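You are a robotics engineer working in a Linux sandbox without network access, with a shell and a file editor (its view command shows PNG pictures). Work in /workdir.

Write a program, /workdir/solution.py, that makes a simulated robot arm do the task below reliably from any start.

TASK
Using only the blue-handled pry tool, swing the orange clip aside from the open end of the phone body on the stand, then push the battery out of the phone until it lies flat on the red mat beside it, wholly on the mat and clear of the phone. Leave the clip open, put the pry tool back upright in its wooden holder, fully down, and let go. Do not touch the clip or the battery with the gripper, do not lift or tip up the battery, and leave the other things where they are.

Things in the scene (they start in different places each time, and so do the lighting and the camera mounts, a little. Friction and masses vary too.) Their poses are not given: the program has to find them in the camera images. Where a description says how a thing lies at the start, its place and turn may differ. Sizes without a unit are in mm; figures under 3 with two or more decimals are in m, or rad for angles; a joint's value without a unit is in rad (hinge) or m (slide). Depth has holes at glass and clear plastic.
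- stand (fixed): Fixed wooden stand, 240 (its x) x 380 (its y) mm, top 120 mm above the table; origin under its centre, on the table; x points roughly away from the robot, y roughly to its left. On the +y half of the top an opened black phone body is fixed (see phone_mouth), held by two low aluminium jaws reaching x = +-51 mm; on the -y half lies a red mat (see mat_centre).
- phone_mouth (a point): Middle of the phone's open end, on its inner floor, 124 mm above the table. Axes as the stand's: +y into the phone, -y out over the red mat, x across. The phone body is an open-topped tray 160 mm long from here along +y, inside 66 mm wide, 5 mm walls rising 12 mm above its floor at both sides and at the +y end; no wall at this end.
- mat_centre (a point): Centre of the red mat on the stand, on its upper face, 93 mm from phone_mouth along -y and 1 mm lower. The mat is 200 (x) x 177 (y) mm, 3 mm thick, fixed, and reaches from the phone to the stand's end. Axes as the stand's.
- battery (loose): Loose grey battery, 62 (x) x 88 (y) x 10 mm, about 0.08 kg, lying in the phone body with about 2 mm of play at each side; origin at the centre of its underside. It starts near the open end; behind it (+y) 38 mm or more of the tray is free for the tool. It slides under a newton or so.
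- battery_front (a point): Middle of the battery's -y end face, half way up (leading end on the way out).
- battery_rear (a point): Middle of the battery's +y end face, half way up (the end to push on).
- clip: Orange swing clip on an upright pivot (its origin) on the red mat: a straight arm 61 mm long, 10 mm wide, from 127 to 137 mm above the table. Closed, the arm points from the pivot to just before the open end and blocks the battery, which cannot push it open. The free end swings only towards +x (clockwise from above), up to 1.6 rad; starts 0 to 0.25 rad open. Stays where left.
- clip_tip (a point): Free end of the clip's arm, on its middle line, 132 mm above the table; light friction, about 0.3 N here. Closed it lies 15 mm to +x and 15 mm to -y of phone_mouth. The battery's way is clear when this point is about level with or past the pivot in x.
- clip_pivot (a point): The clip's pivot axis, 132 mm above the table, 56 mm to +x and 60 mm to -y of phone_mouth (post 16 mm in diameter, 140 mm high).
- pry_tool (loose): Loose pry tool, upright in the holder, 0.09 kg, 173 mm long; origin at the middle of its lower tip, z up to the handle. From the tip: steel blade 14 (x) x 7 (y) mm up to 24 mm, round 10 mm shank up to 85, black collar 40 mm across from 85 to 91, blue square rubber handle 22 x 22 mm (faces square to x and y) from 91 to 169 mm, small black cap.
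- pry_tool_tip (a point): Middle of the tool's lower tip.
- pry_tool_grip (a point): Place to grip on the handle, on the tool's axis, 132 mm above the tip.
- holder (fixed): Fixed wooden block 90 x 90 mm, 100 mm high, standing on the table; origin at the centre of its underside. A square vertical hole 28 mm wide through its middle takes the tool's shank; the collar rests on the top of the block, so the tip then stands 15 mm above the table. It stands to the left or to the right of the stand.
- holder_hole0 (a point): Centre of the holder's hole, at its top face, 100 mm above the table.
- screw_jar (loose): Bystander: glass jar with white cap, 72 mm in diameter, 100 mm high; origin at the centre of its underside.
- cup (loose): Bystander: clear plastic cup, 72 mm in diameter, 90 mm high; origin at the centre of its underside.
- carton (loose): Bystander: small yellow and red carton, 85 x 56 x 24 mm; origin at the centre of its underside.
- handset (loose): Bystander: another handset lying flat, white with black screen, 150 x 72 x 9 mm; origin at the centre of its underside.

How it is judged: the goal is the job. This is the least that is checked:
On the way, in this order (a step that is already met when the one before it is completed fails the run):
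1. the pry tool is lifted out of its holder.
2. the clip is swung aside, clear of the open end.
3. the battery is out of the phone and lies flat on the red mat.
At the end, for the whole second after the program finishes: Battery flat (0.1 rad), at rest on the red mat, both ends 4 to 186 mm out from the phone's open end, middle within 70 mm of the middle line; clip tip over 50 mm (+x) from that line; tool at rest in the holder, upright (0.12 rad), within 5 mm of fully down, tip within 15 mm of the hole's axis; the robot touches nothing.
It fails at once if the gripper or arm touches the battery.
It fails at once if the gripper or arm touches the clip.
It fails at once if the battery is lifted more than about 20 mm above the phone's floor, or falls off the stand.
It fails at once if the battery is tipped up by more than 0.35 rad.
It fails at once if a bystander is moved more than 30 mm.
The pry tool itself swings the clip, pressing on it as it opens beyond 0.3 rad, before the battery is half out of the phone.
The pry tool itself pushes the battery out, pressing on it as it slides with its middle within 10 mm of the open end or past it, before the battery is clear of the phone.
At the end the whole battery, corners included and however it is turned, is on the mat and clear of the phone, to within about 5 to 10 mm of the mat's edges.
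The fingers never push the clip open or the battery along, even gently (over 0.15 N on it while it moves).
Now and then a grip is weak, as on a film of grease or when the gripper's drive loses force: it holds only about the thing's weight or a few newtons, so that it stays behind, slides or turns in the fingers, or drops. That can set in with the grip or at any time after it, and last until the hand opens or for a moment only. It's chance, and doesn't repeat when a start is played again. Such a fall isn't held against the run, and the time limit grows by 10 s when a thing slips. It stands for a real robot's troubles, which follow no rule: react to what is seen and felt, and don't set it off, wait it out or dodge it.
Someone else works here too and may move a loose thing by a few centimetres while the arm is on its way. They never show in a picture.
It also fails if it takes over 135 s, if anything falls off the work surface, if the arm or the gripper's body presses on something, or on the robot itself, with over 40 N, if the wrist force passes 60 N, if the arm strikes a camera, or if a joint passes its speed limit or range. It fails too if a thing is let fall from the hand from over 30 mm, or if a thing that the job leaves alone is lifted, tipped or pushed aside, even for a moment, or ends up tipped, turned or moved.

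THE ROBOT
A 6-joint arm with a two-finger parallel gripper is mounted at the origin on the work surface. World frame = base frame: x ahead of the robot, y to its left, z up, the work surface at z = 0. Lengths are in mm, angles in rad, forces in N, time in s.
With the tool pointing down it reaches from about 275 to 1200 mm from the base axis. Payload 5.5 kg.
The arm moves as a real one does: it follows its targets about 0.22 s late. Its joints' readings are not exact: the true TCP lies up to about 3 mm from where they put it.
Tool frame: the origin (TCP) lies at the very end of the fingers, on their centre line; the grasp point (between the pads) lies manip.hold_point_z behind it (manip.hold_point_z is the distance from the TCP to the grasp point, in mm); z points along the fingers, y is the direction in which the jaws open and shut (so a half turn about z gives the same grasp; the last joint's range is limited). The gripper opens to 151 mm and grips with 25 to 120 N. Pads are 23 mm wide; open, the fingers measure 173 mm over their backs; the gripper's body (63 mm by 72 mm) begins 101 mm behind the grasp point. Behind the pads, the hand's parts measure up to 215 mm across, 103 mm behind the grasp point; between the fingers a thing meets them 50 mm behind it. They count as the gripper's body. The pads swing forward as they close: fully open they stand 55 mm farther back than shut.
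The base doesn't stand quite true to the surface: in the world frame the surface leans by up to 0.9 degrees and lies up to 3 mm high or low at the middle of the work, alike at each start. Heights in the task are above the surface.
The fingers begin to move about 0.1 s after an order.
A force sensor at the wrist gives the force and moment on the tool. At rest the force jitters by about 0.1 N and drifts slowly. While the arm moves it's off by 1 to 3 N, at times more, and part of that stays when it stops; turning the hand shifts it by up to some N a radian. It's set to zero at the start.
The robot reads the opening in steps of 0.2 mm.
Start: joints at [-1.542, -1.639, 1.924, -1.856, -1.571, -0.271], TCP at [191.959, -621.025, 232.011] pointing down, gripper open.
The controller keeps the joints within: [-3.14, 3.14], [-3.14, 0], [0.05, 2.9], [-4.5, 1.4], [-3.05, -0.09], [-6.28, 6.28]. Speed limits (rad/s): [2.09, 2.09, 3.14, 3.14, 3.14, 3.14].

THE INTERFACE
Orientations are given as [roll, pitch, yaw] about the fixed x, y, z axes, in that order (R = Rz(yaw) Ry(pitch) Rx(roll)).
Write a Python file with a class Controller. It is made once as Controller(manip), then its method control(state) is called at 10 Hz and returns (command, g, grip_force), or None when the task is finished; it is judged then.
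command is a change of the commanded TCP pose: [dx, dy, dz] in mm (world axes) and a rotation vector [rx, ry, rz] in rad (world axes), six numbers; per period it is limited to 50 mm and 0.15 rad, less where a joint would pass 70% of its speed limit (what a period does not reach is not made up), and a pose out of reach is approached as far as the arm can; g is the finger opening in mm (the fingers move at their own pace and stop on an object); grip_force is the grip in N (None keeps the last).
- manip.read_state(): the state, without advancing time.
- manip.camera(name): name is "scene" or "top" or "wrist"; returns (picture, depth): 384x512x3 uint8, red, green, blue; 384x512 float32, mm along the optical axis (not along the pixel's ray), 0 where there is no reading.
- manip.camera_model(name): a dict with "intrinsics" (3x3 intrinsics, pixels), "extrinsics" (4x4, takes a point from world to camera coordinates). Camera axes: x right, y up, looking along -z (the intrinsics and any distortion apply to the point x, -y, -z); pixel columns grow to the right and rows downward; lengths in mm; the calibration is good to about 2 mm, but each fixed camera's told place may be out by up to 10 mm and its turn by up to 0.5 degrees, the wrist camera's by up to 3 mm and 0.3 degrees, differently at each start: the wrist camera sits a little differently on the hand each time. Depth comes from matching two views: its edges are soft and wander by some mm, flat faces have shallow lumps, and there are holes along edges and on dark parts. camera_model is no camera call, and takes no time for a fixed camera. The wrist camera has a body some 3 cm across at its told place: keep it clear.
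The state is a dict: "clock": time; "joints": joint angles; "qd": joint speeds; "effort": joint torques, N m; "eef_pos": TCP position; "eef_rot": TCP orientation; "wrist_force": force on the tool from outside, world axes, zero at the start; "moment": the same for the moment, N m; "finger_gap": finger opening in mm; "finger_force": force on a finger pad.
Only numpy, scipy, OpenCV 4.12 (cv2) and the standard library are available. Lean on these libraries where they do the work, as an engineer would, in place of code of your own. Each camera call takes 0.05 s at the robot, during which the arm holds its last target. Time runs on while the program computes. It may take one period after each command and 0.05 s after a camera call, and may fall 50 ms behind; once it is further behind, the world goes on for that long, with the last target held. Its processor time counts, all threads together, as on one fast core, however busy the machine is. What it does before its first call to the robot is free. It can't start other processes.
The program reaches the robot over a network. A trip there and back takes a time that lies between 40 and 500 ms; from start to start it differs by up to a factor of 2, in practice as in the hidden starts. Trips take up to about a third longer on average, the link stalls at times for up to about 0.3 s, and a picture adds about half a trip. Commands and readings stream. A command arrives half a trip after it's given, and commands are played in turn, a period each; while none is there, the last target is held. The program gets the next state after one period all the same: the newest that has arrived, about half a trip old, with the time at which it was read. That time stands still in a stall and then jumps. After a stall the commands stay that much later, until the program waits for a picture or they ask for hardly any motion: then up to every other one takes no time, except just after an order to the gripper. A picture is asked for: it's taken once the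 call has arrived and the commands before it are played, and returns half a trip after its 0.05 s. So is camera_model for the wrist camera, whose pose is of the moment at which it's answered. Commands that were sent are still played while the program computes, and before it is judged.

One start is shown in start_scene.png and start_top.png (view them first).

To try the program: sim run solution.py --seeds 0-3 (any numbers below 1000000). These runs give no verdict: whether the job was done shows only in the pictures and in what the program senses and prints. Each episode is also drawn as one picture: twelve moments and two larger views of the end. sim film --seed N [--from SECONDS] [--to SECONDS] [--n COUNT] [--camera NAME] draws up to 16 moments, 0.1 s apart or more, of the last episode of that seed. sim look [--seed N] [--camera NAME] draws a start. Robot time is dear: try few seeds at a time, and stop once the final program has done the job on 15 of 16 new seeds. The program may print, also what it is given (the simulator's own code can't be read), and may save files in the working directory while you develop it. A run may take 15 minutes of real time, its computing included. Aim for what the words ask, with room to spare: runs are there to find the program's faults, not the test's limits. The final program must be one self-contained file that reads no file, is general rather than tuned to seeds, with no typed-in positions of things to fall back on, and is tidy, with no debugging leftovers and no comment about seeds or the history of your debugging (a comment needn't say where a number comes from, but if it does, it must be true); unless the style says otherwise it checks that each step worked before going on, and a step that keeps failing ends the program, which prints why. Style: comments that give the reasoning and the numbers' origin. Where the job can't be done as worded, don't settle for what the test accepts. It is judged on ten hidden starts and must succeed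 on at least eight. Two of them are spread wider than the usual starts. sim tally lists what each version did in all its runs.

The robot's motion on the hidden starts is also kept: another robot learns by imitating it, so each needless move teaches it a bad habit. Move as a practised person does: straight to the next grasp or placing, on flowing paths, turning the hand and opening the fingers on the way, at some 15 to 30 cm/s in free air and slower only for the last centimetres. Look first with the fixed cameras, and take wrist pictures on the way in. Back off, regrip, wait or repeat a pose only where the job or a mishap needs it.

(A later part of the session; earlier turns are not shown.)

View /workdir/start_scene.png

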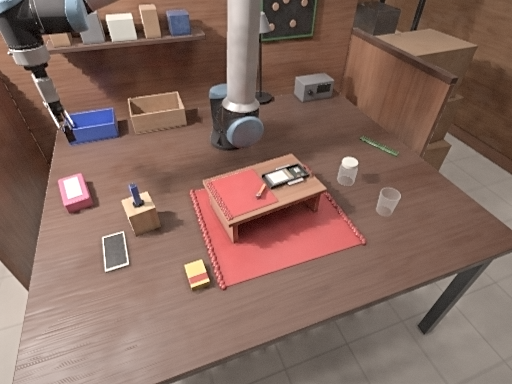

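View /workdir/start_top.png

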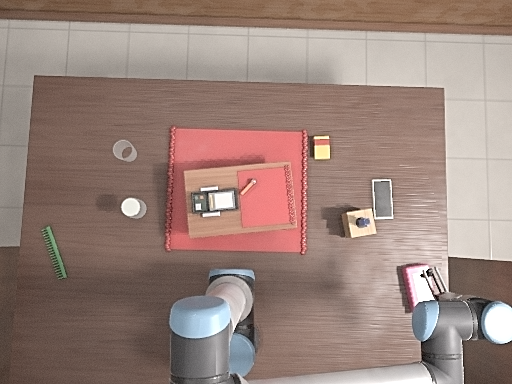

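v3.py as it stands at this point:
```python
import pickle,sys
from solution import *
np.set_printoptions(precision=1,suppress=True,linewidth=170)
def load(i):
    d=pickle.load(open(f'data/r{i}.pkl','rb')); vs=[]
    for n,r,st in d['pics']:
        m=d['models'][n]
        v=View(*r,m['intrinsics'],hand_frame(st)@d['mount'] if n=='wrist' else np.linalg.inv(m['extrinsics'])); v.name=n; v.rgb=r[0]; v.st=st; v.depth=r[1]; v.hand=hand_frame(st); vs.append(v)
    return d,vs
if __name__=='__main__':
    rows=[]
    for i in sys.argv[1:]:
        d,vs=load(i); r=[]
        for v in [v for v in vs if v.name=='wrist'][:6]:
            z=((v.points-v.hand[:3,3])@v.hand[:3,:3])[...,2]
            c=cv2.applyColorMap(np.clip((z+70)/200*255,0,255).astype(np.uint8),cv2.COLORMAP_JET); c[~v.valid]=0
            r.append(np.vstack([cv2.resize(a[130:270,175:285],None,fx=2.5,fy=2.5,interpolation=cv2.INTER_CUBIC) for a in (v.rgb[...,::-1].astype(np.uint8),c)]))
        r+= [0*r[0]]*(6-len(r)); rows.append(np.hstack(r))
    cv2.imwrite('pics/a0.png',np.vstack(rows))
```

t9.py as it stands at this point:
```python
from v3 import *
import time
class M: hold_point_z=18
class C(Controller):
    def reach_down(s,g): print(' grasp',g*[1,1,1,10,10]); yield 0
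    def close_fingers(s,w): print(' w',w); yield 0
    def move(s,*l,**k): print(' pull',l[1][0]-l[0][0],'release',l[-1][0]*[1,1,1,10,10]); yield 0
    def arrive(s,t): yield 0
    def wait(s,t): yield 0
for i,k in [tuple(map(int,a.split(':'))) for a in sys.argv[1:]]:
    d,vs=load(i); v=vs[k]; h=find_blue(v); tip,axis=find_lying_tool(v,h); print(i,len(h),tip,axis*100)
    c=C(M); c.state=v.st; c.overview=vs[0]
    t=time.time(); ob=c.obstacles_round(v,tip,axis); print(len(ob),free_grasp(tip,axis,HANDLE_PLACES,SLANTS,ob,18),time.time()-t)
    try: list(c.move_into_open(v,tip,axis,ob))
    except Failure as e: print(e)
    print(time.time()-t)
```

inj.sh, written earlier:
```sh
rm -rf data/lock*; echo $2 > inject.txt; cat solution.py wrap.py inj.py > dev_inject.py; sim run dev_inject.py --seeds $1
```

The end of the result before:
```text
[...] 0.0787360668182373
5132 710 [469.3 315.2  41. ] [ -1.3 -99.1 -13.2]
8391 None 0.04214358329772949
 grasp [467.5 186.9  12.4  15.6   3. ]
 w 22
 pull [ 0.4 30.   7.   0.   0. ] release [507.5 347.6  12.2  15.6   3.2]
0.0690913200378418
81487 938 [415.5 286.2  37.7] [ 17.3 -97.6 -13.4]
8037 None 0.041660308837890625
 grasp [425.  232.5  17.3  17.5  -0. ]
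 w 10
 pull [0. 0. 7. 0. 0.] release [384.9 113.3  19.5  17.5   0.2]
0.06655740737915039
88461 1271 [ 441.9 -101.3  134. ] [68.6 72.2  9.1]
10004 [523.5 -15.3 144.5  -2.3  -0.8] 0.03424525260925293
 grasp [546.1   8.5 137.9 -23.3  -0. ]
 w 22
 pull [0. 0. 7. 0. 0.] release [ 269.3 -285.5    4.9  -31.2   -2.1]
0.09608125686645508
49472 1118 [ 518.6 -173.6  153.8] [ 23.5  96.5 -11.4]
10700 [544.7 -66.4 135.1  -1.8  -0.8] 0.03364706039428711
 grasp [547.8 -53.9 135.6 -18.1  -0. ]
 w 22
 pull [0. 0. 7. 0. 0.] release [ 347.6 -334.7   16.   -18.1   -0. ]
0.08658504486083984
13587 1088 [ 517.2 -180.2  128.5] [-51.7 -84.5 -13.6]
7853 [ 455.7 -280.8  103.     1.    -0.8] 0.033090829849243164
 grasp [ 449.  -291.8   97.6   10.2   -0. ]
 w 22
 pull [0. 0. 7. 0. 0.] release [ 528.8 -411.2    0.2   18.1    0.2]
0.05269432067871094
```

```bash
cd /workdir; bash inj.sh 14 carry; bash inj.sh 16-17 "carry back"; python3 - <<'E'
from v3 import *
d,vs=load(78150)
S=[(st['clock'],*st['eef_pos']) for st,p,g,n in d['log']]; S=np.array(S); S=S[np.r_[True,np.diff(S[:,0])>0]]
t=np.arange(0,S[-1,0],.2); P=np.stack([np.interp(t,S[:,0],S[:,k]) for k in(1,2,3)],1); print((np.linalg.norm(np.diff(P,axis=0),axis=1)/.2).astype(int))
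E
```

```text
seed 14: ran (64.08 s, 0.65 s of it while the program computed)
  peaks (forces smoothed over 0.04 s; joint_speed as a share of its limit): {'wrist_N': 13.33, 'joint_speed': 0.48}
  printed:
    INJECT carry
    At 9.1 s: the tool has left the fingers
    Done: clip open, battery on the mat, tool in its holder.
    saved r34621 clip 1.12 bat [[31.0, -36.0], [29.0, -124.0], [-33.0, -123.0], [-31.0, -35.0]]
    [0.67, 0.4, 0.87, 0.68, 0.42, 0.85, 0.96, 0.68, 0.95, 0.85, 0.89, 0.61, 0.38]
    [([88.5, 0.9, 71.8], 0.871), ([-2.7, 1.0, 116.0], 0.002), ([-3.4, 1.0, 116.0], -0.003), ([-3.0, 1.0, 116.2], 0.0), ([-3.3, 0.4, 116.3], -0.002)]
seed 14 drawn, picture: /workdir/pics/film_24_14.png
1 run
seed 16: ran (26.24 s, 0.27 s of it while the program computed)
  peaks (forces smoothed over 0.04 s; joint_speed as a share of its limit): {'wrist_N': 13.1, 'joint_speed': 0.37}
  printed:
    INJECT carry
    At 8.1 s: the tool has left the fingers
    At 17.3 s: 37 N at the wrist
    Stopped: the tool has fallen where the fingers have no room to take it
    saved r69988 clip 0.00 bat None
    [0.71, 0.35]
    []
seed 17: ran (28.5 s, 0.46 s of it while the program computed)
  peaks (forces smoothed over 0.04 s; joint_speed as a share of its limit): {'wrist_N': 10.1, 'joint_speed': 0.2}
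  printed:
    INJECT back
    At 20.0 s: the tool has left the fingers
    At 21.7 s: the tool is not standing in its holder
    Stopped: the tool has fallen where the fingers have no room to take it
    saved r94735 clip 1.14 bat [[29.0, -37.0], [29.0, -125.0], [-33.0, -125.0], [-33.0, -37.0]]
    [0.7, 0.36, 0.84, 0.94, 0.71, 0.93, 0.83, 0.88, 0.77]
    [([-0.8, 0.9, 115.4], -0.004), ([-0.9, 0.4, 115.4], -0.003), ([-0.5, 0.5, 115.3], 0.0)]
seed 16 drawn, picture: /workdir/pics/film_26_16.png
seed 17 drawn, picture: /workdir/pics/film_26_17.png
2 run
[  0   0   0   0   0   0   0  11  67 154 213 218 227 232 234 234 234 227 178  80  14  14  14   8   0   2  39 108 134 116  69  23   2   0   0   6  69 160 206 197 190 247
 270 270 217  90  16  16  16  16   4   0   6  54  93  68  55  63  66  60  53 108 133 214 224 133  15  15  15  15   8   0   3  47  93  64  52  76 105 116 118 118 117  56
  12  12  12  12   7   0   2  43 103 100 176 241 247 183 234 191  72  14  14  14  11   0   0  21  88 134 146 140  99  50  12   2   0   5  57 144 159]
```

View /workdir/pics/film_26_16.png

View /workdir/pics/film_26_17.png

```bash
cd /workdir; python3 - <<'E'
from v3 import *
d,vs=load(69988)
for st,p,g,n in d['log']:
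    if 15.5<st['clock']<19.5: print(round(st['clock'],2),st['eef_pos'],p*[1,1,1,10,10],st['wrist_force'],round(st['finger_gap'],1),round(st['finger_force'],1),g,n)
a=[v.rgb for v in vs[2:]]; print(len(vs))
d,vs=load(94735); print(len(vs)); a+=[v.rgb for v in vs[-2:]]
cv2.imwrite('pics/a0.png',np.vstack([np.hstack(a[:3]),np.hstack(a[3:6])])[...,::-1])
E
python3 t9.py 69988:3 69988:5 94735:-1
```

View /workdir/pics/a0.png

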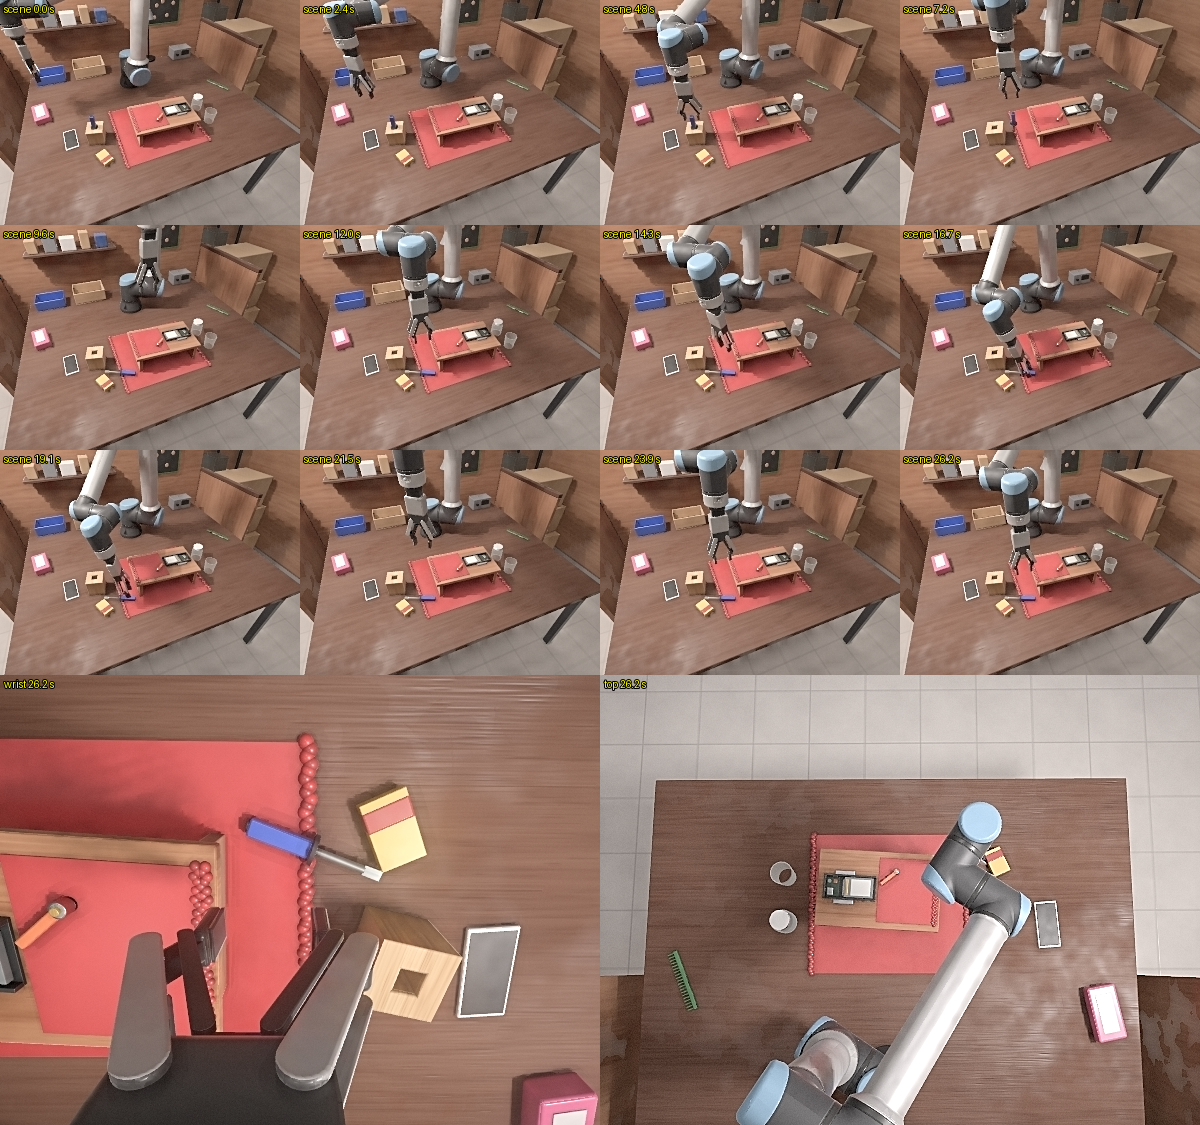

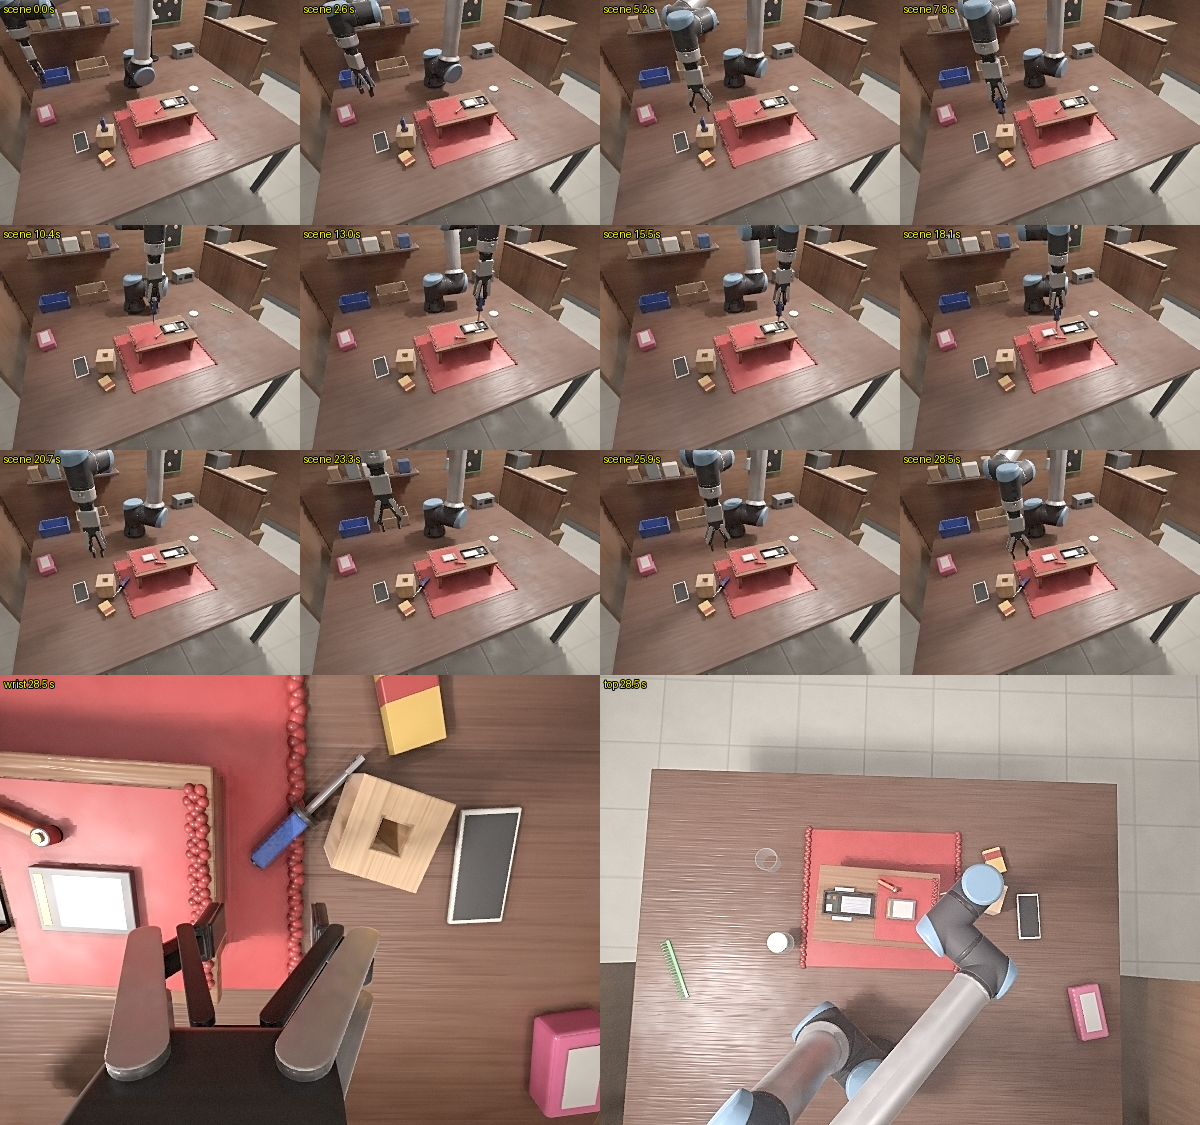

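```text
15.53 [ 676.  -209.4  120.8] [ 675.7 -209.1   29.8  -19.7    3. ] [-0.1 -0.1  0.8] 42.0 0.0 42.0 4
15.62 [ 676.  -209.4  105.1] [ 675.7 -209.1   22.8  -19.7    3. ] [-0.2 -0.1  0.5] 42.0 0.0 42.0 4
15.73 [ 676.  -209.4   88. ] [ 675.7 -209.1   15.9  -19.7    3. ] [-0.2  0.1 -0.1] 42.0 0.0 42.0 4
15.83 [ 676.  -209.4   72.2] [ 675.7 -209.1    9.1  -19.7    3. ] [-0.3  0.4 -0.5] 42.0 0.0 42.0 4
15.92 [ 676.  -209.4   59.3] [ 675.7 -209.1    6.2  -19.7    3. ] [ 0.4  0.6 -0.6] 42.0 0.0 42.0 4
16.03 [ 675.8 -209.3   43.5] [ 675.7 -209.1    6.2  -19.7    3. ] [-0.1  0.  -0.4] 42.0 0.0 42.0 4
16.11 [ 675.7 -209.2   35.4] [ 675.7 -209.1    6.2  -19.7    3. ] [ 0.5  0.5 -0.6] 42.0 0.0 42.0 4
16.23 [ 675.7 -209.2   24.5] [ 675.7 -209.1    6.2  -19.7    3. ] [-0.4 -0.2 -0.1] 42.0 0.0 42.0 4
16.33 [ 675.7 -209.2   17.1] [ 675.7 -209.1    6.2  -19.7    3. ] [-0.3 -0.3 -0.6] 42.0 0.0 42.0 4
16.43 [ 675.6 -209.1   11.6] [ 675.7 -209.1    6.2  -19.7    3. ] [ 0.1 -0.  -0.2] 42.0 0.0 0.0 4
16.53 [ 675.6 -209.1    8.6] [ 675.7 -209.1    6.2  -19.7    3. ] [-0.2  0.  -0.2] 42.0 0.0 0.0 4
16.62 [ 675.6 -209.1    7.3] [ 675.7 -209.1    6.2  -19.7    3. ] [-0.2  0.1  0. ] 42.0 0.0 0.0 4
16.73 [ 675.7 -209.1    6.6] [ 675.7 -209.1    6.2  -19.7    3. ] [-0.2 -0.1  0. ] 42.0 0.0 0.0 4
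16.82 [ 675.7 -209.1    6.4] [ 675.7 -209.1    6.2  -19.7    3. ] [-0.3 -0.   0.1] 42.0 0.0 0.0 4
16.93 [ 675.7 -209.1    6.3] [ 675.7 -209.1    6.2  -19.7    3. ] [-0.3  0.1 -0. ] 26.3 0.0 0.0 4
17.03 [ 675.9 -209.3    6.4] [ 675.7 -209.1    9.2  -19.7    3. ] [-0.5  0.2  3.1] 20.7 25.4 0.0 4
17.13 [ 675.9 -209.2    6.4] [ 675.7 -209.2   16.   -19.7    3. ] [-0.6  0.3  3.3] 20.7 25.5 0.0 4
17.23 [ 675.9 -209.3    6.4] [ 679.4 -210.7   21.9  -19.7    3. ] [-0.5  0.2  3.4] 20.7 25.5 0.0 4
17.33 [ 675.9 -209.3    6.4] [ 678.6 -210.4   19.6  -19.7    3. ] [-9.2 -3.8 35.8] 18.6 59.1 0.0 4
17.43 [ 676.3 -209.6    7. ] [ 676.9 -209.7   14.7  -19.7    3. ] [ 0.7 -0.7  5.6] 17.1 82.4 0.0 4
17.52 [ 675.8 -209.2    7.5] [ 675.9 -209.3   17.   -19.7    3. ] [-0.3  0.1 -1.5] 17.1 81.5 0.0 4
17.63 [ 675.7 -209.    11.1] [ 675.9 -209.3   25.4  -19.7    3. ] [-0.4  0.4 -1.4] 17.1 81.5 0.0 4
17.73 [ 677.  -209.6   15.4] [ 675.9 -209.3   36.8  -19.7    3. ] [ 0.2  0.5 -0.7] 17.1 81.5 0.0 4
17.83 [ 678.  -210.2   18.1] [ 675.9 -209.3   44.   -19.7    3. ] [ 0.1 -0.1 -0.3] 17.1 81.5 0.0 4
17.93 [ 677.6 -210.1   17.3] [ 675.9 -209.3   46.4  -19.7    3. ] [-0.1 -0.2 -1. ] 17.1 81.5 0.0 4
18.03 [ 676.7 -209.5   17.1] [ 675.9 -209.3   46.4  -19.7    3. ] [-0.6  0.2 -1.6] 17.1 81.5 0.0 4
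18.12 [ 676.2 -209.3   20.1] [ 675.9 -209.3   46.4  -19.7    3. ] [-0.2  0.1 -2. ] 17.1 81.5 0.0 4
18.23 [ 676.  -209.3   27.6] [ 675.9 -209.3   46.4  -19.7    3. ] [ 0.4 -0.2 -1.5] 17.1 81.5 0.0 4
18.32 [ 676.  -209.3   34.7] [ 675.9 -209.3   46.4  -19.7    3. ] [0.3 0.1 0.1] 17.1 81.5 0.0 4
18.43 [ 676.1 -209.4   40.6] [ 675.9 -209.3   46.4  -19.7    3. ] [-0.2  0.1 -0.2] 17.1 81.5 0.0 4
18.53 [ 676.  -209.3   44. ] [ 675.9 -209.3   49.3  -19.7    3. ] [-0.2  0.1 -0.6] 17.1 81.5 60.0 4
18.61 [ 676.  -209.3   45.1] [ 675.9 -209.3   57.7  -19.7    3. ] [ 0.1 -0.2 -0.5] 17.1 81.5 60.0 4
18.73 [ 675.9 -209.3   45.9] [ 675.9 -209.3   71.7  -19.7    3. ] [-0.3 -0.1 -0.9] 17.1 81.5 60.0 4
18.82 [ 675.9 -209.2   46.2] [ 675.9 -209.3   87.2  -19.7    3. ] [-0.3 -0.1 -0.9] 17.1 81.5 60.0 4
18.93 [ 675.8 -209.2   46.4] [ 675.9 -209.3  102.7  -19.7    3. ] [-0.5  0.  -1. ] 17.9 71.2 60.0 4
19.01 [ 675.8 -209.2   47.3] [ 675.9 -209.3  118.2  -19.7    3. ] [-0.3  0.1 -0.7] 28.8 0.0 60.0 4
19.12 [ 675.8 -209.2   51.8] [ 675.9 -209.3  133.7  -19.7    3. ] [-0.6  0.3 -0.6] 47.4 0.0 60.0 4
19.23 [ 675.8 -209.2   60.1] [ 675.9 -209.3  149.3  -19.7    3. ] [-0.1 -0.8 -0.9] 59.9 0.0 60.0 4
19.33 [ 675.9 -209.3   73.1] [ 675.9 -209.3  164.8  -19.7    3. ] [-0.6 -0.1 -0.8] 59.9 0.0 60.0 4
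19.42 [ 676.  -209.4   84.7] [ 675.9 -209.3  180.3  -19.7    3. ] [ 0.2  0.6 -0.5] 59.9 0.0 60.0 4
6
8
69988 874 [ 622.3 -335.4   20.9] [38.8 91.9 -6.5]
8516 None 0.04453134536743164
 grasp [ 675.7 -209.1    6.2  -19.7    3. ]
 w 22
 pull [ 27.6 -11.7   7.    0.    0. ] release [ 635.2 -450.2    6.7  -19.7    2.5]
0.08572053909301758
69988 873 [ 630.7 -339.5   21.6] [34.3 93.7 -6.6]
8547 None 0.04171442985534668
the tool has fallen where the fingers have no room to take it
0.0855560302734375
94735 874 [ 634.3 -325.3   25.3] [-69.3  71.5  -8.7]
9189 None 0.04333996772766113
the tool has fallen where the fingers have no room to take it
0.05864119529724121
```

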